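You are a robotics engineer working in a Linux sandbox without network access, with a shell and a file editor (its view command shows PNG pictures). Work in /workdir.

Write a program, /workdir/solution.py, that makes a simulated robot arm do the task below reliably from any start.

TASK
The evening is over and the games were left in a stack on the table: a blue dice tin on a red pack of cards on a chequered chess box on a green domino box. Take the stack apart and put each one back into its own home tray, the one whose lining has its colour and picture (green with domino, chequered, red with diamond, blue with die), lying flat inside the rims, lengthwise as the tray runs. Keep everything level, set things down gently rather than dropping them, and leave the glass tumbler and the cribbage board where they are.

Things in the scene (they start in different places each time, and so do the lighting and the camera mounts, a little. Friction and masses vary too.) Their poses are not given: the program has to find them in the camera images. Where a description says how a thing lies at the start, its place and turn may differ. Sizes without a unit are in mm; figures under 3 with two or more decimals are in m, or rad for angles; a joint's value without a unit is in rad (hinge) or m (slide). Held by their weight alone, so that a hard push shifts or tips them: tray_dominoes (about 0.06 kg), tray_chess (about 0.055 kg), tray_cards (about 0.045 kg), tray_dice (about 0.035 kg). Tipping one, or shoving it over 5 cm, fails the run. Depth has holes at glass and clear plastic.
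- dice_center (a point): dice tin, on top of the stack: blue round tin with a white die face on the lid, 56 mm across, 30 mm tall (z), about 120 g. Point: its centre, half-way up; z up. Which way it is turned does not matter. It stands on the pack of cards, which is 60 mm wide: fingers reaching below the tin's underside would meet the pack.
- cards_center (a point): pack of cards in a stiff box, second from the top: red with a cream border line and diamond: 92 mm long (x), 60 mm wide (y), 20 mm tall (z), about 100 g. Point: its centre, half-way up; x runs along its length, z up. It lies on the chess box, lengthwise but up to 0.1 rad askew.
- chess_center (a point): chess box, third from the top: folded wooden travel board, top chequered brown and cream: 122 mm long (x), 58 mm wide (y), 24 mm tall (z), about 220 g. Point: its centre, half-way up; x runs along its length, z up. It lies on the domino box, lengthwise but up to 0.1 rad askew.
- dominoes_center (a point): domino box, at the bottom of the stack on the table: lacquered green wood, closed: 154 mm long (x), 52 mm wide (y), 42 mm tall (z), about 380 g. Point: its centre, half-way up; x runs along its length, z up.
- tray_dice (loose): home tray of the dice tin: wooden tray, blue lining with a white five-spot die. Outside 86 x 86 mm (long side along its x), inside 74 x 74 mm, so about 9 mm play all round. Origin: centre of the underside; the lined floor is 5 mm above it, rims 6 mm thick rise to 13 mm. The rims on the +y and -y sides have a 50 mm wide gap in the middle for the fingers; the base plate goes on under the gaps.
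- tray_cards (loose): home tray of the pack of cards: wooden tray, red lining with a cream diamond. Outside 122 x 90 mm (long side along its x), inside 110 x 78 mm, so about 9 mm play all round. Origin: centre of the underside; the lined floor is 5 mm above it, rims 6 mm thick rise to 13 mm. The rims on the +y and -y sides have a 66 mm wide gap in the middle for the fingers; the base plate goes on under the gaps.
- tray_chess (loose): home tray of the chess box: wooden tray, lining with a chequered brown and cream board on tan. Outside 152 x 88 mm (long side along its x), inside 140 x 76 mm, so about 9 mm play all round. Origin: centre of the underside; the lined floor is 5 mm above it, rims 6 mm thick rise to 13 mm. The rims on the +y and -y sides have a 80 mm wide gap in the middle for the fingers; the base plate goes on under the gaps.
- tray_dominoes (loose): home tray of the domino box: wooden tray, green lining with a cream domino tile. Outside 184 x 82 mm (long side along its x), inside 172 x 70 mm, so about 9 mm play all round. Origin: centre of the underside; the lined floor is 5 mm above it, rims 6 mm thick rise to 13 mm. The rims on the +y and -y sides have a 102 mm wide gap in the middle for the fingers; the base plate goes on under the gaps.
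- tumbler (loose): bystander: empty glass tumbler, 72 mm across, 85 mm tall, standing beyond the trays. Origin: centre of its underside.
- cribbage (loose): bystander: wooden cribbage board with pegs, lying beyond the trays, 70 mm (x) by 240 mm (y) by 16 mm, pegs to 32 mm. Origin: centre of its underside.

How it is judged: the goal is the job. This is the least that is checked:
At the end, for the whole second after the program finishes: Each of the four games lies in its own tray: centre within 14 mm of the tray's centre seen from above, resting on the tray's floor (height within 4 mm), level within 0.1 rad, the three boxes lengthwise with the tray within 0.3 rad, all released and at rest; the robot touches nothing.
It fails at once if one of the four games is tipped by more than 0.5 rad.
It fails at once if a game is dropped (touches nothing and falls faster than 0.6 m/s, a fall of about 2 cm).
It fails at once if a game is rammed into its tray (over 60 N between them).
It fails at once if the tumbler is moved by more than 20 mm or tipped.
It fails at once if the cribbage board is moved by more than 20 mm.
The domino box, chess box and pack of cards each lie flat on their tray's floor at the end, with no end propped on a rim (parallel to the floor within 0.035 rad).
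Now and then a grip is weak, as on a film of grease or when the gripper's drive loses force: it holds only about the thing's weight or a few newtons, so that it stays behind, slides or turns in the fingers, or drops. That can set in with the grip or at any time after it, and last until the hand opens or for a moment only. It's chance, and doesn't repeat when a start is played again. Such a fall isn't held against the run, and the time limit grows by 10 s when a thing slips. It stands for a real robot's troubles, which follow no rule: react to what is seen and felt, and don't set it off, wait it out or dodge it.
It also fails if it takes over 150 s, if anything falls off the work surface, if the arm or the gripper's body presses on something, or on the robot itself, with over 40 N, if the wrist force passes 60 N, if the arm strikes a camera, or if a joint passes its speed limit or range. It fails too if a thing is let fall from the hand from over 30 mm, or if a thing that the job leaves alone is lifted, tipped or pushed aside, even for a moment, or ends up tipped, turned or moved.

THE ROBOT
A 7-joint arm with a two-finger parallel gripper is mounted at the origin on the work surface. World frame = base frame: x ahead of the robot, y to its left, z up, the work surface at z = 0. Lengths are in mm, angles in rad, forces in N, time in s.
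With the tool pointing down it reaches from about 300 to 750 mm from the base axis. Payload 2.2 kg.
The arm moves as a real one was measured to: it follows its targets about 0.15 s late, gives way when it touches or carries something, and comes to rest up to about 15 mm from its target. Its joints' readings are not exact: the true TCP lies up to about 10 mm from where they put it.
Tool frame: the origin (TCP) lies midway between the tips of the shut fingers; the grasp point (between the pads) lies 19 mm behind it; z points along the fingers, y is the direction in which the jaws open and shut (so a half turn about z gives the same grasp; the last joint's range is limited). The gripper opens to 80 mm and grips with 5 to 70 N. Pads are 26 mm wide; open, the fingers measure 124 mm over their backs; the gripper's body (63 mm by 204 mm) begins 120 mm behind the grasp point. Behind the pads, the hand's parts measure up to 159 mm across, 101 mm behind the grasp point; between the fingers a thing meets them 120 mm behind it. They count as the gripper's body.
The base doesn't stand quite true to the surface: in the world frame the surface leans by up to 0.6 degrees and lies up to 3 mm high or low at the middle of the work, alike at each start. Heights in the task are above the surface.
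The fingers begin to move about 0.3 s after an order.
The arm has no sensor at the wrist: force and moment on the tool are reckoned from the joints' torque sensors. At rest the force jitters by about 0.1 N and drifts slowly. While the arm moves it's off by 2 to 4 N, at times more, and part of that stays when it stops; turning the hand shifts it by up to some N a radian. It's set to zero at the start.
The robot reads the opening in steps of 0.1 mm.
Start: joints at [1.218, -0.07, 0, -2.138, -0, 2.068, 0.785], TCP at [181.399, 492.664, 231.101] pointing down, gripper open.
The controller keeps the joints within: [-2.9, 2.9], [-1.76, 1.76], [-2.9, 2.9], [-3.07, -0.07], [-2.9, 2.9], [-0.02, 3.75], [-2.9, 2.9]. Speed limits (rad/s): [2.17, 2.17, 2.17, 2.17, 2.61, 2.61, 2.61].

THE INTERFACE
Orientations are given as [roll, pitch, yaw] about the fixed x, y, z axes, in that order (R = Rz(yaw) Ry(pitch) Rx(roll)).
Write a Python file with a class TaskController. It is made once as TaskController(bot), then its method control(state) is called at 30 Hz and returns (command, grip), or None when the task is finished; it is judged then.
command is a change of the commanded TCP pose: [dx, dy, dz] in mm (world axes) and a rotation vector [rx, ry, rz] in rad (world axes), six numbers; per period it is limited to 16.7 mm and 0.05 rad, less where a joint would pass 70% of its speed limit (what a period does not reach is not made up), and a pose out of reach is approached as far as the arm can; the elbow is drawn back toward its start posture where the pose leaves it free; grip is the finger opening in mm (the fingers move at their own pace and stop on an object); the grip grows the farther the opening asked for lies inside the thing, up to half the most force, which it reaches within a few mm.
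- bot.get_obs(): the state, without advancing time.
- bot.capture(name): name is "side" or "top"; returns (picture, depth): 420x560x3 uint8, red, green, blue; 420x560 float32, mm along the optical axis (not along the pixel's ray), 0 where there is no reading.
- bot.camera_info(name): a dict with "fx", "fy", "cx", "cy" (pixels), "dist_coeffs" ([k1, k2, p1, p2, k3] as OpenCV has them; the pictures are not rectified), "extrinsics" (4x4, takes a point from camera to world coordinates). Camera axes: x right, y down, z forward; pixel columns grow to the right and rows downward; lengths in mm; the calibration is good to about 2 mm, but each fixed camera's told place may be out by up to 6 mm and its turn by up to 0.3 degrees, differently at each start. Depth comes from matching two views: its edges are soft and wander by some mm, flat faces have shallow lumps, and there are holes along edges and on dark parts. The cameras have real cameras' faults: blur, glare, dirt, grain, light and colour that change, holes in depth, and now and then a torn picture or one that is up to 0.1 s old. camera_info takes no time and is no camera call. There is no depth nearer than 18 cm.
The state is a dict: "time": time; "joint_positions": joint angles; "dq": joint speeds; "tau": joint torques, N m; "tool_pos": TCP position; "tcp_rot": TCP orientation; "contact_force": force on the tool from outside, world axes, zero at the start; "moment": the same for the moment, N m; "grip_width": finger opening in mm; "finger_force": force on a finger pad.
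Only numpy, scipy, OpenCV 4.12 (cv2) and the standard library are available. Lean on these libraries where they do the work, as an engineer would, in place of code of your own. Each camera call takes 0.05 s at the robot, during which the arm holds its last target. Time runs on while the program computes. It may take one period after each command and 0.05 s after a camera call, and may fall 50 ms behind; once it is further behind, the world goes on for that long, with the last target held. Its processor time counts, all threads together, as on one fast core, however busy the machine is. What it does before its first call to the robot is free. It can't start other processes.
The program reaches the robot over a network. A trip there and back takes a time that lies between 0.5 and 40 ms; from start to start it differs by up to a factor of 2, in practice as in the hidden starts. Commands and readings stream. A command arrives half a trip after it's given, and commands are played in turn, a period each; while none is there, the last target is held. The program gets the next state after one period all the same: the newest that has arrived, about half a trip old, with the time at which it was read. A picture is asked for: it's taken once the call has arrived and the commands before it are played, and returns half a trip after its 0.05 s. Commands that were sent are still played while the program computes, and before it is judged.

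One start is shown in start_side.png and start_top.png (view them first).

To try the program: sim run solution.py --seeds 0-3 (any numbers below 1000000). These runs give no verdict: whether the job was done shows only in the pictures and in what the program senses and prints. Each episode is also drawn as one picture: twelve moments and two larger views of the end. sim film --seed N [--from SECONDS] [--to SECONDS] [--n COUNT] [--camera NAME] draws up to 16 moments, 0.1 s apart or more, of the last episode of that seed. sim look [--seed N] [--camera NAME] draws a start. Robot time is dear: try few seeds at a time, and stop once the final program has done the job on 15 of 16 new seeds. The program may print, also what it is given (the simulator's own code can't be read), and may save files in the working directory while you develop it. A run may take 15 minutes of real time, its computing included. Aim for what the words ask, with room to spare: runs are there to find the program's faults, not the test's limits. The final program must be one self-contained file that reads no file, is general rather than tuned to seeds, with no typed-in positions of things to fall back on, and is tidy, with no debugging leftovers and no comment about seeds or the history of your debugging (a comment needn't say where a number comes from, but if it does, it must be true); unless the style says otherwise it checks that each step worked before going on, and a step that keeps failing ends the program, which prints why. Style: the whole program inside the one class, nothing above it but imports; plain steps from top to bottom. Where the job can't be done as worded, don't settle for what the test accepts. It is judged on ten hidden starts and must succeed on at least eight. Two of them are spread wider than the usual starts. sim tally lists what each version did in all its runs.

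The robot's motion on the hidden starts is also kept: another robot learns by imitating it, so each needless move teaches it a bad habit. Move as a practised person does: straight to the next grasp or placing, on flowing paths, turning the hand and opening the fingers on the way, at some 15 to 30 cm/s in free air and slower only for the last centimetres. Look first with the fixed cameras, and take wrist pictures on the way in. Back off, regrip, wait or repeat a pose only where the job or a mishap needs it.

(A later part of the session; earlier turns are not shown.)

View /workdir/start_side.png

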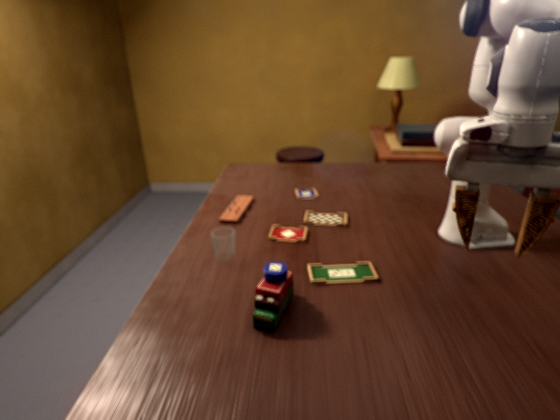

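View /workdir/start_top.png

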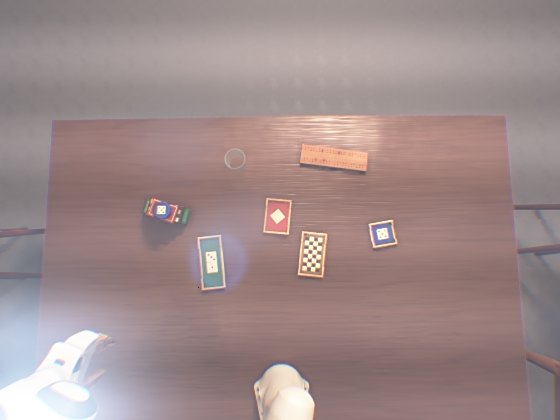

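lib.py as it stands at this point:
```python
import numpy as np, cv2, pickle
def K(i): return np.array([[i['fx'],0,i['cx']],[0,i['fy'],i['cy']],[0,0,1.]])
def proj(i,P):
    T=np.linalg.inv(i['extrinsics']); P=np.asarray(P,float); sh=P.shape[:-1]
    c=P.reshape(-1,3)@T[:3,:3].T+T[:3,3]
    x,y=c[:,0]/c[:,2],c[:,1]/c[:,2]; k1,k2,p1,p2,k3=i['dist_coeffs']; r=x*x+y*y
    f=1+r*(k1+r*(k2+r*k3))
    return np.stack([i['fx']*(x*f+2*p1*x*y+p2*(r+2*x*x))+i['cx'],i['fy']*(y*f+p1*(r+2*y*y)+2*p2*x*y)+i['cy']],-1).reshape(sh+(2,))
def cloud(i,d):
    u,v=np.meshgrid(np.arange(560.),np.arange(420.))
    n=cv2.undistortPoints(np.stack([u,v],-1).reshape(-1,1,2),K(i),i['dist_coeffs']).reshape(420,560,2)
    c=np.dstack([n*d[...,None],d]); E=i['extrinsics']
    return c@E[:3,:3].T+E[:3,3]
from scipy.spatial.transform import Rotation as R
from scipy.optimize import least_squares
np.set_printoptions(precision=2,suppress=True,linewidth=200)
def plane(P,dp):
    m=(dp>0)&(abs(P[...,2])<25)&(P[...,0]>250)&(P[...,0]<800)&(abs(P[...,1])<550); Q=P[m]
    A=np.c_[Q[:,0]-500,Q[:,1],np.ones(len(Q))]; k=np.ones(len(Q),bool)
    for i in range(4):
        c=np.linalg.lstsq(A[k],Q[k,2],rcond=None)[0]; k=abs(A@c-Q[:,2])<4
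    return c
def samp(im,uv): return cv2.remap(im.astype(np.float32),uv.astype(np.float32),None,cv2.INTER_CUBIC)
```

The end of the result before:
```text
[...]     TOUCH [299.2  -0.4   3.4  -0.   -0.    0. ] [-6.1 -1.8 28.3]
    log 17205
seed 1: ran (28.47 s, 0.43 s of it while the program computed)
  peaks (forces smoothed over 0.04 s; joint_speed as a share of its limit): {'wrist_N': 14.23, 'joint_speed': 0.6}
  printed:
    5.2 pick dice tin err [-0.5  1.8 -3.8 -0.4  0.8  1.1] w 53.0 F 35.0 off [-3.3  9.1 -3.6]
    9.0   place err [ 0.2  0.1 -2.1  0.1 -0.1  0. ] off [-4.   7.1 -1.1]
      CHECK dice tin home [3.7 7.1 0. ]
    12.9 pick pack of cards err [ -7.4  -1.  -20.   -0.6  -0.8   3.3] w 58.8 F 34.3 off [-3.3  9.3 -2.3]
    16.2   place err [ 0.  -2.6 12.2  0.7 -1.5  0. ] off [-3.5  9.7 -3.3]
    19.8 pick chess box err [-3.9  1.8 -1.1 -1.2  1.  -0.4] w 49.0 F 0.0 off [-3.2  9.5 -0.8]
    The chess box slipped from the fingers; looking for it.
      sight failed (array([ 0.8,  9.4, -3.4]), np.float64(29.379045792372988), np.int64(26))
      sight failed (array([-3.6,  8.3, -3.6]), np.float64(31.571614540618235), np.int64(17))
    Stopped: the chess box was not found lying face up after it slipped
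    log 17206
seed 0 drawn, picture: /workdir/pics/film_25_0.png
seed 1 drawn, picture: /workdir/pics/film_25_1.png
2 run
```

```bash
cd /workdir; cat > lg.py <<'E'
from lib import *
import sys
np.set_printoptions(precision=1,suppress=True,linewidth=220,formatter={'float':lambda x:'%6.1f'%x})
d=pickle.load(open(f'd/r{sys.argv[1]}.pkl','rb')); a,b=float(sys.argv[2]),float(sys.argv[3]); n=int(sys.argv[4]) if len(sys.argv)>4 else 2
S=np.array([1,1,1,100,100,100])
for st,ph,g,h,tr,gr in d['log'][::n]:
    if a<=st['time']<=b: print('%.2f'%st['time'],ph[:5],(g*S)[:4],'e',(h-g)*S,'trim',tr[:3],'F',st['contact_force'],gr,'%.1f %.1f'%(st['grip_width'],st['finger_force']))
if len(sys.argv)>5:
  for s in d['sight']: print(*s)
E
python3 lg.py 17206 2.5 17 2 1
```

View /workdir/pics/film_25_1.png

```text
2.52 trave [ 513.4  155.4  213.0    5.6] e [ -47.8   34.8   31.7   18.8    0.4   -0.2] trim [   0.0   -0.0    0.0] F [  -3.4    0.8    1.3] 80.0 80.0 0.0
2.58 trave [ 526.2  142.4  199.4    1.1] e [ -47.6   33.3   39.2   18.8   -0.2   -0.4] trim [   0.0   -0.0    0.0] F [  -2.7    1.0    1.0] 80.0 80.0 0.0
2.65 trave [ 538.1  130.3  185.2   -3.1] e [ -46.9   31.3   44.0   18.5   -0.7   -0.5] trim [   0.0   -0.0    0.0] F [  -3.1    0.6    1.8] 80.0 80.0 0.0
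2.72 trave [ 548.7  119.5  171.2   -6.8] e [ -45.2   28.6   45.8   17.7   -1.0   -0.4] trim [   0.0   -0.0    0.0] F [  -3.3    1.6    0.2] 80.0 80.0 0.0
2.78 trave [ 557.7  110.4  158.2   -9.9] e [ -42.3   24.9   44.6   16.4   -1.1   -0.2] trim [   0.0   -0.0    0.0] F [  -3.6    1.8    0.6] 80.0 80.0 0.0
2.85 trave [ 564.8  103.2  147.2  -12.4] e [ -37.9   20.0   40.6   14.7   -1.3   -0.1] trim [   0.0   -0.0    0.0] F [  -3.3    0.2    0.9] 80.0 80.0 0.0
2.92 trave [ 569.9   97.9  138.8  -14.2] e [ -32.5   14.4   34.0   12.7   -1.4    0.1] trim [   0.0   -0.0    0.0] F [  -3.9   -0.2   -0.9] 80.0 80.0 0.0
2.98 trave [ 573.2   94.7  133.3  -15.4] e [ -26.5    8.6   25.4   10.5   -1.5    0.4] trim [   0.0   -0.0    0.0] F [  -3.6    0.3   -0.2] 80.0 80.0 0.0
3.05 trave [ 574.7   93.1  130.6  -15.9] e [ -20.2    2.8   15.7    8.2   -1.7    0.6] trim [   0.0   -0.0    0.0] F [  -2.3    0.6   -0.1] 80.0 80.0 0.0
3.12 trave [ 575.1   92.7  130.0  -16.0] e [ -14.3   -2.4    6.5    6.1   -1.9    0.8] trim [   0.0   -0.0    0.0] F [  -2.6    0.7   -0.9] 80.0 80.0 0.0
3.18 line_ [ 575.1   92.7  130.0  -16.0] e [  -9.8   -5.7   -0.2    4.6   -2.1    0.9] trim [   0.1    0.1    0.0] F [  -3.2    0.4   -0.7] 80.0 80.0 0.0
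3.25 line_ [ 575.1   92.7  130.0  -16.0] e [  -7.0   -6.7   -3.6    3.7   -2.2    1.1] trim [   1.1    1.0    0.5] F [  -2.5    0.6   -1.1] 80.0 80.0 0.0
3.40 line_ [ 575.1   92.7  130.0  -16.0] e [  -5.3   -2.4   -4.4    2.7   -1.9    0.7] trim [   2.1    2.1    1.3] F [  -4.7    0.8    0.6] 80.0 80.0 0.0
3.47 line_ [ 575.1   92.7  130.0  -16.0] e [  -5.7    1.9   -5.4    2.3   -1.6    0.5] trim [   2.6    2.6    1.7] F [  -4.0    1.1    0.7] 80.0 80.0 0.0
3.53 line_ [ 575.1   92.7  130.0  -16.0] e [  -4.8    5.3   -4.7    2.1   -1.5    0.3] trim [   3.1    2.9    2.0] F [  -3.5    2.1   -0.9] 80.0 80.0 0.0
3.60 line_ [ 575.1   92.7  130.0  -16.0] e [  -3.0    6.1   -3.4    1.7   -1.3    0.0] trim [   3.5    3.1    2.4] F [  -3.5    2.3   -1.0] 80.0 80.0 0.0
3.67 line_ [ 575.1   92.7  130.0  -16.0] e [  -0.5    3.8   -1.6    1.1   -1.1   -0.4] trim [   3.7    3.1    2.7] F [  -3.8    2.0   -0.1] 80.0 80.0 0.0
3.73 reach [ 575.1   92.7  129.7  -16.0] e [   1.5    0.5   -0.1    0.4   -0.9   -0.6] trim [   3.5    3.0    2.8] F [  -3.4    1.9   -1.1] 80.0 80.0 0.0
3.80 reach [ 575.1   92.7  128.2  -16.0] e [   2.5   -2.3    1.8   -0.3   -0.6   -0.7] trim [   3.0    3.4    2.8] F [  -3.9    2.5   -1.6] 80.0 80.0 0.0
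3.87 reach [ 575.1   92.7  125.4  -16.0] e [   2.8   -3.3    4.5   -0.6   -0.4   -0.6] trim [   2.4    4.0    2.8] F [  -4.2    2.4   -1.4] 80.0 80.0 0.0
3.93 reach [ 575.1   92.7  121.4  -16.0] e [   2.6   -2.7    8.2   -0.7   -0.1   -0.6] trim [   1.9    4.6    2.8] F [  -3.9    2.3   -0.7] 80.0 80.0 0.0
4.00 reach [ 575.1   92.7  116.5  -16.0] e [   2.3   -1.3   12.8   -0.5    0.1   -0.5] trim [   1.4    4.9    2.5] F [  -4.4    2.0   -0.9] 80.0 80.0 0.0
4.07 reach [ 575.1   92.7  111.5  -16.0] e [   1.9    0.3   17.2   -0.4    0.3   -0.3] trim [   1.0    4.9    1.8] F [  -4.1    2.3   -0.4] 80.0 80.0 0.0
4.13 reach [ 575.1   92.7  106.6  -16.0] e [   0.7    1.4   19.9   -0.2    0.4    0.1] trim [   0.8    4.6    0.8] F [  -3.4    1.4   -0.0] 80.0 80.0 0.0
4.20 reach [ 575.1   92.7  102.6  -16.0] e [  -1.6    1.8   19.9   -0.2    0.3    0.8] trim [   0.9    4.2   -0.1] F [  -3.7    0.7    0.5] 80.0 80.0 0.0
4.27 reach [ 575.1   92.7   99.8  -16.0] e [  -3.5    1.6   16.9   -0.2    0.2    1.4] trim [   1.2    3.7   -0.9] F [  -4.1    1.3    0.7] 80.0 80.0 0.0
4.33 reach [ 575.1   92.7   98.3  -16.0] e [  -4.2    1.0   11.8   -0.2    0.1    1.7] trim [   1.6    3.4   -1.5] F [  -4.8    1.4    0.3] 80.0 80.0 0.0
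4.40 reach [ 575.1   92.7   98.0  -16.0] e [  -4.2    0.5    5.9   -0.3   -0.1    1.8] trim [   2.2    3.2   -1.8] F [  -4.6    1.1   -0.6] 80.0 80.0 0.0
4.47 reach [ 575.1   92.7   98.0  -16.0] e [  -3.6    0.2    0.9   -0.3   -0.2    1.7] trim [   2.5    3.1   -1.9] F [  -4.5    0.2   -0.9] 44 80.0 0.0
4.62 wait_ [ 575.1   92.7   98.0  -16.0] e [  -1.5    0.4   -3.3   -0.3   -0.1    1.3] trim [   2.5    3.1   -1.9] F [  -4.3    0.4   -0.4] 44 80.0 0.0
4.68 wait_ [ 575.1   92.7   98.0  -16.0] e [  -0.8    0.6   -3.2   -0.3    0.0    1.1] trim [   2.5    3.1   -1.9] F [  -4.5    0.7   -0.3] 44 80.0 0.0
4.75 wait_ [ 575.1   92.7   98.0  -16.0] e [  -0.6    0.6   -3.2   -0.4    0.1    1.0] trim [   2.5    3.1   -1.9] F [  -4.4    0.8   -0.1] 44 80.0 0.0
4.82 wait_ [ 575.1   92.7   98.0  -16.0] e [  -0.5    0.8   -3.3   -0.4    0.2    1.0] trim [   2.5    3.1   -1.9] F [  -4.2    0.8    0.1] 44 79.3 0.0
4.88 wait_ [ 575.1   92.7   98.0  -16.0] e [  -0.5    1.1   -3.4   -0.3    0.3    1.0] trim [   2.5    3.1   -1.9] F [  -4.2    0.5    0.5] 44 74.6 0.0
4.95 wait_ [ 575.1   92.7   98.0  -16.0] e [  -0.6    1.4   -3.5   -0.3    0.4    1.0] trim [   2.5    3.1   -1.9] F [  -4.2    0.2    0.3] 44 68.4 0.0
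5.02 wait_ [ 575.1   92.7   98.0  -16.0] e [  -0.6    1.6   -3.6   -0.4    0.5    1.1] trim [   2.5    3.1   -1.9] F [  -4.1    0.6    0.4] 44 61.9 0.0
5.08 wait_ [ 575.1   92.7   98.0  -16.0] e [  -0.6    1.6   -3.7   -0.4    0.7    1.1] trim [   2.5    3.1   -1.9] F [  -4.4    0.7    0.7] 44 55.2 2.2
5.15 wait_ [ 575.1   92.7   98.0  -16.0] e [  -0.5    1.7   -3.8   -0.4    0.8    1.1] trim [   2.5    3.1   -1.9] F [  -4.5    0.2    2.6] 44 53.0 35.0
5.22 trave [ 575.0   92.7   98.1  -16.0] e [  -0.4    2.1   -2.5   -0.5    0.9    1.1] trim [   2.6    2.8   -1.1] F [  -4.4    0.2    2.7] 44 53.0 35.0
5.28 trave [ 575.0   92.7   99.2  -16.0] e [  -0.4    2.2   -3.6   -0.5    1.0    1.1] trim [   2.7    2.4   -0.4] F [  -4.4    0.3    2.6] 44 53.0 35.0
5.35 trave [ 575.0   92.7  102.0  -16.0] e [  -0.2    2.2   -6.4   -0.5    1.1    1.0] trim [   2.7    2.0    0.3] F [  -4.6    0.2    3.2] 44 53.0 35.0
5.42 trave [ 574.8   92.3  106.0  -16.0] e [   0.2    2.7  -10.3   -0.5    1.2    1.0] trim [   2.7    1.6    0.8] F [  -4.3    0.2    1.7] 44 53.0 35.0
5.48 trave [ 573.7   90.5  110.1  -16.0] e [   1.5    4.8  -14.2   -0.5    1.2    0.9] trim [   2.7    1.1    1.5] F [  -4.3    0.5   -0.4] 44 53.0 35.0
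5.55 trave [ 571.2   86.6  113.6  -16.0] e [   4.3    8.8  -16.8   -0.2    1.2    0.8] trim [   2.6    0.5    2.7] F [  -4.0    0.8   -1.3] 44 53.0 35.0
5.62 trave [ 567.4   80.5  115.5  -16.0] e [   9.1   14.6  -16.2    0.1    1.0    0.3] trim [   2.3    0.0    3.8] F [  -5.2    1.2   -1.9] 44 53.0 35.0
5.68 trave [ 562.1   72.0  116.0  -16.0] e [  16.4   21.7  -12.2    0.3    0.8   -0.5] trim [   1.7   -0.5    4.7] F [  -4.4    2.2   -1.5] 44 53.0 35.0
5.75 trave [ 555.3   61.2  116.0  -16.0] e [  24.6   28.9   -7.0    0.3    0.6   -1.3] trim [   0.8   -0.9    4.9] F [  -3.0    1.8   -0.5] 44 53.0 35.0
5.82 trave [ 547.4   48.5  116.0  -16.0] e [  31.3   35.3   -2.7   -0.2    0.4   -1.7] trim [   0.3   -1.0    4.5] F [  -2.8    1.9   -0.9] 44 53.0 35.0
5.88 trave [ 538.5   34.3  116.0  -16.0] e [  35.5   40.4   -0.6   -1.1    0.1   -1.6] trim [   0.3   -0.9    3.9] F [  -3.3    3.0   -0.8] 44 53.0 35.0
5.95 trave [ 528.9   19.1  116.0  -16.0] e [  37.2   43.8   -0.5   -2.0   -0.2   -1.0] trim [   0.2   -0.7    3.4] F [  -3.9    2.9   -1.0] 44 53.0 35.0
6.02 trave [ 519.1    3.4  116.0  -16.0] e [  37.3   45.8   -1.4   -2.5   -0.4   -0.1] trim [   0.2   -0.6    3.0] F [  -2.9    2.5   -1.9] 44 53.0 35.0
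6.08 trave [ 509.2  -12.4  116.0  -16.0] e [  36.4   46.1   -2.6   -2.8   -0.4    0.9] trim [   0.2   -0.6    2.6] F [  -2.6    2.1   -0.4] 44 53.0 35.0
6.15 trave [ 499.3  -28.1  116.0  -16.0] e [  35.2   45.4   -3.3   -3.0   -0.4    1.8] trim [   0.2   -0.5    2.2] F [  -4.0    2.1   -1.4] 44 53.0 35.0
6.22 trave [ 489.4  -43.9  116.0  -16.0] e [  33.8   44.5   -3.6   -3.0   -0.4    2.5] trim [   0.1   -0.4    2.0] F [  -3.8    1.8   -0.8] 44 53.0 35.0
6.28 trave [ 479.6  -59.6  116.0  -16.0] e [  32.8   43.8   -3.6   -3.1   -0.2    2.9] trim [   0.1   -0.4    1.7] F [  -4.6    2.0   -2.2] 44 53.0 35.0
6.35 trave [ 469.7  -75.4  115.9  -16.0] e [  32.1   43.6   -3.3   -3.1   -0.1    3.0] trim [   0.1   -0.3    1.5] F [  -4.4    0.8   -1.6] 44 53.0 35.0
6.42 trave [ 459.8  -91.1  114.1  -16.0] e [  31.5   43.8   -1.5   -3.0    0.0    3.1] trim [   0.1   -0.3    1.3] F [  -3.5    2.0   -1.1] 44 53.0 35.0
6.48 trave [ 450.0 -106.8  109.6  -16.0] e [  30.8   44.1    3.0   -3.0    0.1    3.2] trim [   0.1   -0.2    1.1] F [  -1.8    0.9   -1.9] 44 53.0 35.0
6.55 trave [ 440.4 -122.1  102.0  -16.0] e [  30.0   43.8   10.3   -3.0    0.3    3.1] trim [   0.1   -0.2    1.0] F [  -2.4    3.0   -0.9] 44 53.0 35.0
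6.62 trave [ 431.5 -136.3   92.0  -16.0] e [  28.5   42.6   19.1   -2.9    0.4    3.1] trim [   0.1   -0.2    0.9] F [  -3.0    1.7   -0.2] 44 53.0 35.0
6.68 trave [ 423.6 -149.0   80.5  -16.0] e [  25.8   39.9   27.4   -2.9    0.6    2.9] trim [   0.1   -0.2    0.7] F [  -3.9    1.5    0.3] 44 53.0 35.0
6.75 trave [ 416.8 -159.7   68.7  -16.0] e [  21.8   35.8   33.1   -2.9    0.8    2.8] trim [   0.0   -0.1    0.6] F [  -3.5    0.6    0.1] 44 53.0 35.0
6.82 trave [ 411.5 -168.2   57.7  -16.0] e [  16.4   30.6   35.2   -2.9    0.9    2.6] trim [   0.0   -0.1    0.6] F [  -3.2    2.1   -0.8] 44 53.0 35.0
6.88 trave [ 407.6 -174.4   48.8  -16.0] e [  10.0   24.6   34.0   -2.7    0.9    2.4] trim [   0.0   -0.1    0.5] F [  -3.6    0.8   -0.9] 44 53.0 35.0
6.95 trave [ 405.2 -178.3   42.8  -16.0] e [   3.6   18.1   29.2   -2.3    0.6    2.3] trim [   0.0   -0.1    0.4] F [  -4.1    1.1    0.3] 44 53.0 35.0
7.02 trave [ 404.0 -180.1   39.7  -16.0] e [  -1.8   11.7   21.6   -1.9    0.2    2.3] trim [   0.0   -0.1    0.4] F [  -3.5   -0.5   -1.1] 44 53.0 35.0
7.08 trave [ 403.8 -180.5   39.0  -16.0] e [  -5.7    6.2   12.8   -1.6   -0.1    2.3] trim [   0.0   -0.1    0.3] F [  -4.6   -0.3   -1.9] 44 53.0 35.0
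7.15 line_ [ 403.8 -180.5   39.0  -16.0] e [  -7.7    2.2    5.2   -1.3   -0.3    2.4] trim [   0.1   -0.1    0.3] F [  -4.6    0.5   -1.6] 44 53.0 35.0
7.22 line_ [ 403.8 -180.5   39.0  -16.0] e [  -8.2   -0.3    0.0   -1.2   -0.5    2.4] trim [   1.2   -0.0    0.2] F [  -4.2    0.1   -1.5] 44 53.0 35.0
7.37 line_ [ 403.8 -180.5   39.0  -16.0] e [  -7.5   -1.2   -1.9   -0.8   -0.6    2.1] trim [   2.7    0.0    0.7] F [  -4.7    0.4    0.1] 44 53.0 35.0
7.43 line_ [ 403.8 -180.5   39.0  -16.0] e [  -5.8   -1.3   -1.5   -0.7   -0.6    1.8] trim [   3.8   -0.1    1.2] F [  -4.7    0.6   -0.9] 44 53.0 35.0
7.50 line_ [ 403.8 -180.5   39.0  -16.0] e [  -4.8   -1.0   -1.2   -0.6   -0.6    1.5] trim [   4.7   -0.2    1.6] F [  -5.5    0.6   -0.7] 44 53.0 35.0
7.57 line_ [ 403.8 -180.5   39.0  -16.0] e [  -3.9   -0.4   -1.1   -0.5   -0.5    1.3] trim [   5.5   -0.2    1.8] F [  -5.4    0.7   -0.7] 44 53.0 35.0
7.63 set_d [ 403.8 -180.5   37.5  -16.0] e [  -2.7    0.4    0.6   -0.4   -0.4    1.0] trim [   6.1   -0.3    2.0] F [  -4.2    0.7   -1.2] 44 53.0 35.0
7.70 set_d [ 403.8 -180.5   34.0  -16.0] e [  -1.7    0.9    4.2   -0.2   -0.2    0.6] trim [   6.5   -0.4    2.2] F [  -4.0    0.7   -1.0] 44 53.0 35.0
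7.77 set_d [ 403.8 -180.5   30.0  -16.0] e [  -0.9    1.0    8.4   -0.1   -0.1    0.3] trim [   6.7   -0.6    2.3] F [  -3.8    0.7   -0.3] 44 53.0 35.0
7.83 set_d [ 403.8 -180.5   26.8  -16.0] e [  -0.3    0.9   11.7   -0.1    0.1    0.1] trim [   6.8   -0.8    2.1] F [  -4.1    0.6   -0.3] 44 53.0 35.0
7.90 set_d [ 403.8 -180.5   24.3  -16.0] e [   0.2    0.8   13.5   -0.0    0.2   -0.2] trim [   6.7   -1.0    1.3] F [  -3.8    0.4   -0.1] 44 53.0 35.0
7.97 set_d [ 403.8 -180.5   22.5  -16.0] e [   0.6    0.7   13.3    0.0    0.4   -0.3] trim [   6.4   -1.0    0.2] F [  -2.8   -0.4    0.4] 44 53.0 35.0
8.03 set_d [ 403.8 -180.5   21.1  -16.0] e [   0.6    0.5   11.4    0.1    0.4   -0.4] trim [   6.2   -1.1   -0.9] F [  -3.1    0.3    0.7] 44 53.0 35.0
8.10 set_d [ 403.8 -180.5   19.8  -16.0] e [   0.3    0.4    8.8    0.1    0.4   -0.2] trim [   6.1   -1.2   -2.0] F [  -3.4    0.6    0.4] 44 53.0 35.0
8.17 set_d [ 403.8 -180.5   18.4  -16.0] e [  -0.1    0.4    6.0    0.1    0.3   -0.0] trim [   6.1   -1.3   -2.6] F [  -2.8    1.2   -0.0] 44 53.0 35.0
8.23 set_d [ 403.8 -180.5   17.1  -16.0] e [  -0.3    0.4    3.8    0.1    0.2    0.1] trim [   6.1   -1.4   -2.7] F [  -3.4    1.9   -0.7] 44 53.0 35.0
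8.30 set_d [ 403.8 -180.5   15.8  -16.0] e [  -0.5    0.4    2.2    0.1    0.1    0.2] trim [   6.2   -1.4   -2.5] F [  -4.0    0.6   -0.2] 44 53.0 35.0
8.37 set_d [ 403.8 -180.5   14.4  -16.0] e [  -0.4    0.3    1.3    0.2    0.0    0.2] trim [   6.3   -1.5   -2.1] F [  -4.2    0.2   -0.0] 44 53.0 35.0
8.43 set_d [ 403.8 -180.5   14.9  -16.0] e [   0.2    0.1    0.0    0.1   -0.1    0.0] trim [   6.3   -1.5   -2.1] F [  -5.0    1.3    3.9] 74 53.0 35.0
8.58 wait_ [ 403.8 -180.5   14.9  -16.0] e [   0.6   -0.1    0.1    0.1   -0.0   -0.2] trim [   6.3   -1.5   -2.1] F [  -5.3    1.3    4.1] 74 53.0 35.0
8.65 wait_ [ 403.8 -180.5   14.9  -16.0] e [   0.7   -0.2    0.1    0.0    0.0   -0.2] trim [   6.3   -1.5   -2.1] F [  -5.4    1.5    4.5] 74 53.0 35.0
8.72 wait_ [ 403.8 -180.5   14.9  -16.0] e [   0.7   -0.2    0.0    0.0    0.0   -0.2] trim [   6.3   -1.5   -2.1] F [  -5.7    1.3    4.7] 74 53.0 35.0
8.78 wait_ [ 403.8 -180.5   14.9  -16.0] e [   0.8   -0.2    0.0   -0.0    0.0   -0.3] trim [   6.3   -1.5   -2.1] F [  -4.7    1.5    2.1] 74 53.9 8.8
8.85 wait_ [ 403.8 -180.5   14.9  -16.0] e [   1.0   -0.1    0.0   -0.0    0.1   -0.3] trim [   6.3   -1.5   -2.1] F [  -4.6    1.0    1.0] 74 58.6 0.0
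8.92 wait_ [ 403.8 -180.5   14.9  -16.0] e [   1.1   -0.0   -0.1    0.0    0.1   -0.4] trim [   6.3   -1.5   -2.1] F [  -5.0    1.0    1.0] 74 64.8 0.0
8.98 trave [ 403.8 -180.5   14.9  -16.1] e [   1.3    1.0    0.1    0.0    0.1   -0.4] trim [   6.2   -1.5   -2.1] F [  -4.9    1.1    0.7] 74 70.9 0.0
9.05 trave [ 403.8 -180.5   15.6  -16.1] e [   1.3    1.1   -0.7    0.0    0.2   -0.4] trim [   6.0   -1.5   -2.0] F [  -4.7    1.0    0.8] 74 73.2 0.0
9.12 trave [ 403.8 -180.5   18.5  -16.1] e [   1.3    1.1   -3.6   -0.0    0.2   -0.4] trim [   5.7   -1.6   -1.9] F [  -4.6    0.9    0.8] 74 73.8 0.0
9.18 trave [ 403.8 -180.5   24.3  -16.1] e [   1.2    0.8   -9.5   -0.1    0.2   -0.4] trim [   5.5   -1.7   -1.9] F [  -4.4    0.8    0.8] 74 74.0 0.0
9.25 trave [ 403.8 -180.5   32.9  -16.1] e [   1.0    0.5  -18.2   -0.2    0.3   -0.5] trim [   5.3   -1.8   -1.7] F [  -4.5    1.1    0.8] 74 74.0 0.0
9.32 trave [ 404.5 -179.4   43.8  -16.5] e [   0.8   -1.0  -28.7    0.2    0.2   -0.6] trim [   5.0   -1.8   -0.9] F [  -5.0    1.7    0.3] 80.0 74.0 0.0
< truncated lines 99-115 >
...5 trave [ 544.1   42.2  103.0 -113.1] e [ -30.2  -42.7    2.7   27.5    0.6   -3.8] trim [   0.5   -0.2    0.0] F [  -4.4    2.9    1.0] 80.0 80.0 0.0
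10.52 trave [ 552.7   55.8  103.0 -119.0] e [ -29.3  -40.5    2.9   26.5    0.7   -3.7] trim [   0.4   -0.2    0.0] F [  -4.8    3.0   -0.2] 80.0 80.0 0.0
10.58 trave [ 560.1   67.5  102.9 -124.1] e [ -27.4  -36.5    3.1   24.8    0.8   -3.6] trim [   0.4   -0.1    0.0] F [  -4.5    3.5   -0.6] 80.0 80.0 0.0
10.65 trave [ 566.2   77.2  102.4 -128.3] e [ -24.6  -31.0    3.5   22.5    0.9   -3.5] trim [   0.3   -0.1    0.0] F [  -4.9    3.7    0.1] 80.0 80.0 0.0
10.72 trave [ 570.8   84.6  101.7 -131.5] e [ -20.9  -24.6    3.9   19.6    1.0   -3.3] trim [   0.3   -0.1    0.0] F [  -4.5    3.1    0.6] 80.0 80.0 0.0
10.78 trave [ 574.0   89.6  100.9 -133.7] e [ -16.6  -17.5    4.0   16.2    1.1   -3.1] trim [   0.2   -0.1    0.0] F [  -3.6    4.3    0.9] 80.0 80.0 0.0
10.85 trave [ 575.7   92.4  100.3 -135.0] e [ -12.1  -10.4    3.6   12.7    1.2   -2.9] trim [   0.2   -0.1    0.0] F [  -4.0    5.3    0.2] 80.0 80.0 0.0
10.92 trave [ 576.4   93.4  100.0 -135.4] e [  -7.7   -3.8    2.4    9.3    1.3   -2.6] trim [   0.2   -0.1    0.0] F [  -4.4    5.0   -0.7] 80.0 80.0 0.0
10.98 line_ [ 576.4   93.5  100.0 -135.4] e [  -4.1    1.2    0.8    6.5    1.4   -2.3] trim [   0.2   -0.2    0.0] F [  -4.4    5.0    0.2] 80.0 80.0 0.0
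11.05 line_ [ 576.4   93.5  100.0 -135.4] e [  -1.7    3.9   -0.8    4.5    1.4   -2.0] trim [   0.4   -0.8    0.1] F [  -3.8    5.4   -0.2] 80.0 80.0 0.0
11.12 line_ [ 576.4   93.5  100.0 -135.4] e [  -0.4    4.4   -1.9    3.2    1.4   -1.8] trim [   0.5   -1.6    0.4] F [  -4.2    5.2   -0.9] 80.0 80.0 0.0
11.18 reach [ 576.4   93.5   99.9 -135.4] e [   0.1    3.3   -2.2    2.4    1.3   -1.6] trim [   0.5   -2.4    0.9] F [  -4.2    4.7   -0.1] 80.0 80.0 0.0
11.25 reach [ 576.4   93.5   99.1 -135.4] e [   0.1    1.8   -1.1    1.7    1.2   -1.3] trim [   0.5   -2.8    1.3] F [  -4.7    3.8   -0.7] 80.0 80.0 0.0
11.32 reach [ 576.4   93.5   96.8 -135.4] e [   0.1    0.6    2.1    0.9    1.0   -1.0] trim [   0.5   -3.0    1.6] F [  -4.2    3.9   -0.5] 80.0 80.0 0.0
11.38 reach [ 576.4   93.5   93.1 -135.4] e [  -0.1   -0.2    6.6    0.3    0.8   -0.7] trim [   0.5   -3.0    1.7] F [  -3.5    4.4   -0.0] 80.0 80.0 0.0
11.45 reach [ 576.4   93.5   88.5 -135.4] e [  -0.3   -0.4   11.5   -0.1    0.6   -0.5] trim [   0.5   -2.9    1.4] F [  -3.7    4.0    0.3] 80.0 80.0 0.0
11.52 reach [ 576.4   93.5   83.5 -135.4] e [  -0.7   -0.3   15.4   -0.4    0.4   -0.2] trim [   0.7   -2.8    0.9] F [  -3.2    4.0    0.8] 80.0 80.0 0.0
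11.58 reach [ 576.4   93.5   78.9 -135.4] e [  -1.9   -0.2   17.2   -0.6    0.2    0.2] trim [   0.9   -2.7    0.2] F [  -3.1    4.6    0.8] 80.0 80.0 0.0
11.65 reach [ 576.4   93.5   75.2 -135.4] e [  -3.7   -0.3   16.2   -0.7   -0.1    1.0] trim [   1.3   -2.6   -0.4] F [  -3.8    3.8    0.7] 80.0 80.0 0.0
11.72 reach [ 576.4   93.5   72.9 -135.4] e [  -4.3   -0.4   14.2   -0.7   -0.2    1.5] trim [   1.7   -2.4   -0.9] F [  -5.4    3.8   14.6] 80.0 80.0 8.9
11.78 reach [ 576.4   93.5   72.1 -135.4] e [  -1.4   -0.2   15.5   -0.7   -0.3    1.2] trim [   1.9   -2.2   -2.0] F [  -4.5    4.4    6.5] 80.0 80.0 3.2
11.85 reach [ 576.4   93.5   72.0 -135.4] e [  -0.5   -0.1   14.7   -0.7   -0.3    1.1] trim [   2.0   -2.1   -3.7] F [  -4.3    3.5   11.9] 80.0 80.0 6.1
11.92 reach [ 576.4   93.5   72.0 -135.4] e [   0.9   -0.1   14.3   -0.7   -0.3    0.8] trim [   1.8   -2.1   -6.4] F [  -3.7    4.0   11.5] 80.0 80.0 6.1
11.98 reach [ 576.4   93.5   72.0 -135.4] e [   2.5    0.1   13.6   -0.7   -0.2    0.3] trim [   1.4   -2.1   -9.1] F [  -3.1    3.6   12.2] 80.0 80.0 6.2
12.05 reach [ 576.4   93.5   72.0 -135.4] e [   4.4    0.2   12.7   -0.7   -0.1   -0.2] trim [   0.7   -2.2  -11.7] F [  -2.3    3.4   13.4] 80.0 80.0 6.6
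12.12 reach [ 576.4   93.5   72.0 -135.4] e [   6.7    0.5   11.5   -0.8   -0.0   -0.9] trim [  -0.6   -2.3  -14.1] F [  -0.9    3.9   14.1] 80.0 80.0 7.0
12.18 reach [ 576.4   93.5   72.0 -135.4] e [   7.9    0.6    9.1   -0.8    0.0   -1.2] trim [  -2.1   -2.4  -16.1] F [  -3.3    3.9    3.3] 80.0 80.0 0.0
12.25 reach [ 576.4   93.5   72.0 -135.4] e [   0.9   -0.2   -0.7   -0.7   -0.2    0.7] trim [  -2.6   -2.4  -16.5] F [  -4.1    4.0    1.2] 48 80.0 0.0
12.39 wait_ [ 576.4   93.5   72.0 -135.4] e [  -7.3   -0.7  -17.4   -0.7   -0.5    3.2] trim [  -2.6   -2.4  -16.5] F [  -4.5    4.0   -0.7] 48 80.0 0.0
12.46 wait_ [ 576.4   93.5   72.0 -135.4] e [  -8.4   -0.8  -20.2   -0.7   -0.6    3.6] trim [  -2.6   -2.4  -16.5] F [  -4.4    4.4    1.2] 48 80.0 0.2
12.53 wait_ [ 576.4   93.5   72.0 -135.4] e [  -8.1   -0.8  -20.1   -0.7   -0.6    3.5] trim [  -2.6   -2.4  -16.5] F [  -4.7    4.5    2.3] 48 80.0 0.0
12.59 wait_ [ 576.4   93.5   72.0 -135.4] e [  -8.0   -0.9  -20.1   -0.7   -0.6    3.5] trim [  -2.6   -2.4  -16.5] F [  -4.7    4.8    2.1] 48 79.6 0.0
12.66 wait_ [ 576.4   93.5   72.0 -135.4] e [  -7.6   -0.9  -20.0   -0.6   -0.6    3.4] trim [  -2.6   -2.4  -16.5] F [  -4.4    5.1    1.6] 48 75.2 0.4
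12.72 wait_ [ 576.4   93.5   72.0 -135.4] e [  -7.4   -0.9  -19.9   -0.6   -0.6    3.3] trim [  -2.6   -2.4  -16.5] F [  -4.5    5.1    1.7] 48 69.2 0.3
12.79 wait_ [ 576.4   93.5   72.0 -135.4] e [  -7.4   -0.9  -19.9   -0.6   -0.7    3.3] trim [  -2.6   -2.4  -16.5] F [  -4.8    5.2    1.7] 48 62.6 0.3
12.86 wait_ [ 576.4   93.5   72.0 -135.4] e [  -7.4   -1.0  -20.0   -0.6   -0.7    3.3] trim [  -2.6   -2.4  -16.5] F [  -4.4    5.3    1.4] 48 58.8 34.3
12.93 trave [ 576.4   93.6   72.0 -135.4] e [  -7.3   -0.9  -18.5   -0.6   -0.8    3.3] trim [  -1.9   -2.3  -14.5] F [  -4.9    5.2    1.8] 48 58.8 34.3
12.99 trave [ 576.4   93.6   72.5 -135.4] e [  -7.2   -0.9  -18.9   -0.6   -0.8    3.3] trim [  -0.4   -2.1  -10.5] F [  -5.0    4.8    2.2] 48 58.0 26.1
13.06 trave [ 576.4   93.6   74.4 -135.4] e [  -7.2   -1.0  -20.8   -0.6   -0.8    3.2] trim [   1.0   -1.9   -6.5] F [  -5.1    4.6    2.1] 48 59.1 10.0
13.12 trave [ 576.4   93.6   77.9 -135.4] e [  -6.7   -1.3  -23.9   -0.7   -0.9    3.1] trim [   2.4   -1.6   -2.8] F [  -5.4    4.4    0.9] 48 59.1 9.4
13.19 trave [ 576.3   94.5   82.0 -134.9] e [  -5.6   -2.4  -26.7   -1.2   -0.9    2.8] trim [   3.6   -1.3    0.7] F [  -6.0    4.0   -2.5] 48 57.6 35.0
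13.26 trave [ 576.1   97.2   86.0 -133.4] e [  -3.7   -5.1  -27.6   -2.8   -0.8    2.2] trim [   4.5   -1.0    4.1] F [  -4.9    5.2   -3.7] 48 57.6 35.0
13.32 trave [ 575.6  102.0   88.8 -130.7] e [  -0.6   -9.6  -25.0   -5.4   -0.7    1.3] trim [   4.9   -0.8    6.9] F [  -4.1    4.8   -4.2] 48 57.6 35.0
13.39 trave [ 574.9  109.0   89.9 -126.9] e [   3.6  -15.5  -18.7   -9.1   -0.6   -0.0] trim [   4.5   -0.5    8.5] F [  -4.4    3.9   -3.2] 48 57.6 35.0
13.46 trave [ 574.0  118.3   90.0 -121.8] e [   7.9  -22.3  -10.2  -13.3   -0.5   -1.5] trim [   3.7   -0.3    8.9] F [  -3.9    4.5   -2.4] 48 57.6 35.0
13.53 trave [ 572.9  129.5   90.0 -115.6] e [  11.5  -29.0   -2.4  -17.4   -0.3   -2.7] trim [   2.9   -0.1    8.3] F [  -3.1    3.1   -2.7] 48 57.6 35.0
13.59 trave [ 571.7  142.5   90.0 -108.5] e [  12.7  -34.7    2.9  -21.3   -0.2   -3.3] trim [   2.5   -0.1    7.2] F [  -3.8    1.5   -2.9] 48 57.6 35.0
13.66 trave [ 570.3  156.6   90.0 -100.6] e [  11.9  -38.7    4.9  -24.6    0.1   -3.2] trim [   2.2   -0.1    6.3] F [  -3.6    2.5   -1.4] 48 57.6 35.0
13.72 trave [ 568.8  171.5   90.0  -92.4] e [   9.9  -40.8    4.6  -27.3    0.4   -2.9] trim [   1.9   -0.0    5.5] F [  -4.8    3.6   -4.1] 48 57.6 35.0
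13.79 trave [ 567.4  186.6   90.0  -84.1] e [   7.5  -41.4    3.8  -29.3    0.8   -2.6] trim [   1.7   -0.0    4.8] F [  -3.6    3.2   -4.2] 48 57.6 35.0
13.86 trave [ 565.9  201.7   90.0  -75.8] e [   4.8  -41.4    2.7  -30.4    1.0   -2.3] trim [   1.5   -0.0    4.2] F [  -5.3    3.5   -3.7] 48 57.6 35.0
13.93 trave [ 564.4  216.8   90.0  -67.5] e [   2.4  -41.4    1.8  -31.1    1.1   -2.2] trim [   1.3   -0.0    3.6] F [  -5.1    2.6   -4.6] 48 57.6 35.0
13.99 trave [ 563.0  231.9   90.0  -59.2] e [   1.0  -41.2    1.2  -31.4    1.2   -2.2] trim [   1.1   -0.0    3.2] F [  -3.7    1.5   -3.0] 48 57.6 35.0
14.06 trave [ 561.5  246.9   90.0  -50.9] e [   0.5  -41.1    0.9  -31.6    1.3   -2.3] trim [   1.0   -0.0    2.7] F [  -4.6    3.4   -2.7] 48 57.6 35.0
14.12 trave [ 560.1  262.0   89.3  -42.6] e [   0.3  -41.3    1.4  -31.7    1.4   -2.3] trim [   0.8   -0.0    2.4] F [  -5.3    2.2   -3.0] 48 57.6 35.0
14.19 trave [ 558.6  276.6   86.1  -34.5] e [   0.1  -41.1    4.4  -31.6    1.5   -2.2] trim [   0.7   -0.0    2.1] F [  -3.1    1.9   -3.1] 48 57.6 35.0
14.26 trave [ 557.3  290.2   80.0  -27.0] e [  -0.2  -40.0   10.1  -30.8    1.6   -2.2] trim [   0.6   -0.0    1.8] F [  -4.9    1.4   -2.7] 48 57.6 35.0
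14.32 trave [ 556.1  302.4   71.5  -20.3] e [  -0.7  -37.4   17.9  -29.3    1.7   -2.1] trim [   0.6   -0.0    1.6] F [  -4.4    1.1   -2.6] 48 57.6 35.0
14.39 trave [ 555.1  312.6   61.5  -14.7] e [  -1.6  -33.3   25.5  -26.9    1.7   -2.1] trim [   0.5   -0.0    1.4] F [  -4.9    0.3   -2.0] 48 57.6 35.0
14.46 trave [ 554.3  320.8   51.5  -10.2] e [  -3.3  -28.2   30.5  -23.8    1.6   -1.8] trim [   0.4   -0.0    1.2] F [  -4.4    1.6   -2.6] 48 57.6 35.0
14.53 trave [ 553.8  326.7   43.0   -7.0] e [  -6.0  -23.1   31.3  -20.0    1.3   -1.2] trim [   0.4   -0.0    1.0] F [  -4.1    2.0   -2.1] 48 57.6 35.0
14.59 trave [ 553.4  330.4   36.9   -4.9] e [  -9.1  -18.2   27.1  -16.0    0.7   -0.3] trim [   0.3   -0.0    0.9] F [  -3.3    3.0   -2.2] 48 57.6 35.0
14.66 trave [ 553.2  332.2   33.7   -3.9] e [ -11.7  -13.6   19.0  -11.9    0.0    0.8] trim [   0.3   -0.0    0.8] F [  -4.5    1.3   -3.2] 48 57.6 35.0
14.72 trave [ 553.2  332.5   33.0   -3.7] e [ -12.9   -8.7    9.0   -8.2   -0.3    1.4] trim [   0.2   -0.0    0.7] F [  -3.2    1.0   -3.0] 48 57.6 35.0
14.79 line_ [ 553.2  332.5   33.0   -3.7] e [ -12.8   -4.7    0.4   -5.5   -0.3    1.8] trim [   0.3    0.0    0.6] F [  -3.5    1.0   -4.0] 48 57.6 35.0
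14.86 line_ [ 553.2  332.5   33.0   -3.7] e [ -11.9   -2.1   -5.0   -3.7   -0.2    2.0] trim [   1.8    0.3    1.2] F [  -3.8    2.1   -4.4] 48 57.6 35.0
15.01 line_ [ 553.2  332.5   33.0   -3.7] e [  -7.6   -1.3   -7.5   -2.0   -0.1    1.6] trim [   3.6    0.6    2.4] F [  -4.3   -0.3   -3.2] 48 57.6 35.0
15.07 line_ [ 553.2  332.5   33.0   -3.7] e [  -4.8   -1.2   -6.7   -1.5   -0.1    1.1] trim [   4.7    0.9    3.4] F [  -3.2    0.2   -3.3] 48 57.6 35.0
15.14 set_d [ 553.2  332.5   32.5   -3.7] e [  -3.0   -0.7   -5.0   -1.2   -0.0    0.8] trim [   5.3    1.1    4.2] F [  -4.2   -0.7   -2.7] 48 57.6 35.0
15.21 set_d [ 553.2  332.5   30.0   -3.7] e [  -1.6   -0.2   -1.4   -0.8    0.0    0.5] trim [   5.7    1.1    5.0] F [  -4.1   -0.3   -3.5] 48 57.6 35.0
15.28 set_d [ 553.2  332.5   26.0   -3.7] e [  -0.1    0.2    3.6   -0.4    0.0    0.2] trim [   5.8    1.1    5.7] F [  -4.1    0.5   -4.2] 48 57.6 35.0
15.34 set_d [ 553.2  332.5   22.3   -3.7] e [   0.9    0.3    7.8   -0.1   -0.1   -0.1] trim [   5.7    1.1    6.1] F [  -3.6    0.4   -3.8] 48 57.6 35.0
15.41 set_d [ 553.2  332.5   19.5   -3.7] e [   1.0   -0.3   10.3    0.2   -0.4   -0.2] trim [   5.4    1.1    6.1] F [  -3.9    0.5   -3.8] 48 57.6 35.0
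15.47 set_d [ 553.2  332.5   17.4   -3.7] e [   1.0   -1.1   11.5    0.4   -0.7   -0.2] trim [   5.1    1.2    5.4] F [  -3.2    0.3   -2.8] 48 57.6 35.0
15.54 set_d [ 553.2  332.5   15.8   -3.7] e [   0.6   -2.0   11.2    0.5   -1.1   -0.1] trim [   4.9    1.4    4.4] F [  -3.2    0.5   -3.4] 48 57.6 35.0
15.61 set_d [ 553.2  332.5   14.4   -3.7] e [  -0.0   -2.7    9.9    0.7   -1.4    0.1] trim [   4.8    1.9    3.4] F [  -4.1    0.2   -2.3] 48 57.6 34.9
15.75 wait_ [ 553.2  332.5   17.4   -3.7] e [   0.2   -2.4    5.6    0.8   -1.6   -0.2] trim [   4.8    1.9    3.4] F [  -6.3   -0.3    7.1] 78 57.6 35.0
15.82 wait_ [ 553.2  332.5   17.4   -3.7] e [   0.3   -2.5    5.7    0.8   -1.7   -0.2] trim [   4.8    1.9    3.4] F [  -5.9   -0.2    5.3] 78 57.6 35.0
15.88 wait_ [ 553.2  332.5   17.4   -3.7] e [   0.3   -2.5    5.7    0.8   -1.7   -0.2] trim [   4.8    1.9    3.4] F [  -6.2   -0.2    5.6] 78 57.6 35.0
15.95 wait_ [ 553.2  332.5   17.4   -3.7] e [   0.3   -2.4    5.7    0.8   -1.7   -0.2] trim [   4.8    1.9    3.4] F [  -6.3   -0.2    5.7] 78 57.6 35.0
16.02 wait_ [ 553.2  332.5   17.4   -3.7] e [   0.6   -2.2    5.7    0.7   -1.6   -0.3] trim [   4.8    1.9    3.4] F [  -5.3    0.1    1.9] 78 60.0 2.2
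16.08 wait_ [ 553.2  332.5   17.4   -3.7] e [   1.1   -2.1    5.3    0.7   -1.4   -0.4] trim [   4.8    1.9    3.4] F [  -4.5   -0.1    0.2] 78 65.3 0.0
16.15 wait_ [ 553.2  332.5   17.4   -3.7] e [   1.4   -2.4    4.7    0.7   -1.4   -0.4] trim [   4.8    1.9    3.4] F [  -4.3   -0.4   -0.1] 78 71.7 0.0
16.22 trave [ 553.2  332.5   17.6   -3.8] e [   2.0   -2.6    5.2    0.7   -1.4   -0.4] trim [   4.5    2.4    2.5] F [  -4.6   -0.2    0.4] 78 76.4 0.0
16.28 trave [ 553.2  332.5   19.4   -3.8] e [   2.0   -2.6    3.2    0.7   -1.4   -0.4] trim [   4.2    2.9    1.7] F [  -4.6    0.1    0.2] 78 77.6 0.0
16.35 trave [ 553.2  332.5   24.1   -3.8] e [   1.9   -2.2   -1.8    0.7   -1.3   -0.4] trim [   3.9    3.4    0.9] F [  -4.5   -0.4    0.4] 78 77.9 0.0
16.42 trave [ 553.3  331.6   31.9   -4.3] e [   1.6   -0.7  -10.0    1.2   -1.2   -0.3] trim [   3.5    3.7    0.0] F [  -4.3   -0.5    0.5] 78 78.0 0.0
16.48 trave [ 553.4  329.1   41.9   -5.8] e [   1.1    2.6  -20.2    2.6   -0.9   -0.2] trim [   3.3    3.9   -0.4] F [  -4.4   -0.6    0.3] 78 78.0 0.0
16.55 trave [ 553.7  324.7   53.0   -8.5] e [   1.0    7.9  -30.7    5.0   -0.5   -0.2] trim [   2.9    3.8   -0.0] F [  -4.6    0.2   -0.4] 80.0 78.0 0.0
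16.62 trave [ 554.1  318.3   63.8  -12.4] e [   1.8   14.9  -38.5    8.4   -0.0   -0.4] trim [   2.6    3.4    0.2] F [  -4.8    1.4   -1.2] 80.0 78.0 0.0
16.68 trave [ 554.6  309.8   72.8  -17.6] e [   4.8   23.5  -40.6   12.6    0.7   -1.1] trim [   2.2    2.9    0.1] F [  -5.1    0.6   -1.1] 80.0 78.0 0.0
16.75 trave [ 555.2  299.5   79.1  -23.9] e [   9.5   32.3  -36.1   17.5    1.6   -2.2] trim [   1.9    2.5    0.1] F [  -4.0    2.0   -1.2] 80.0 78.0 0.0
16.82 trave [ 555.9  287.6   82.3  -31.2] e [  12.7   38.9  -26.6   22.5    1.8   -2.6] trim [   1.7    2.2    0.1] F [  -4.0    2.0   -0.8] 80.0 78.0 0.0
16.88 trave [ 556.7  274.6   83.0  -39.1] e [  14.2   43.0  -15.4   26.5    1.6   -2.7] trim [   1.5    1.9    0.1] F [  -3.1    1.6    0.2] 80.0 79.0 0.0
16.95 trave [ 557.5  261.0   83.0  -47.5] e [  14.0   45.2   -6.3   29.6    1.2   -2.6] trim [   1.3    1.7    0.1] F [  -4.5    2.3    0.9] 80.0 79.8 0.0
[ 571.3   88.8] [  -3.3    9.1   -3.6]
[ 576.4   84.0] [  -3.2    9.6   -0.9]
[ 400.4 -189.6] [  -4.0    7.1   -1.1]
[ 408.4 -187.7] [  -3.8    9.2   -0.5]
[ 573.7   83.6] [  -3.2    9.9    2.5]
[ 549.1  321.5] [  -3.6    9.7   -3.3]
[ 557.0  320.4] [  -2.7    9.5   -0.8]
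[ 565.2   83.7] [  -3.1    9.4    0.3]
[ 360.3 -175.9] [  -3.7    8.6   -1.3]
```

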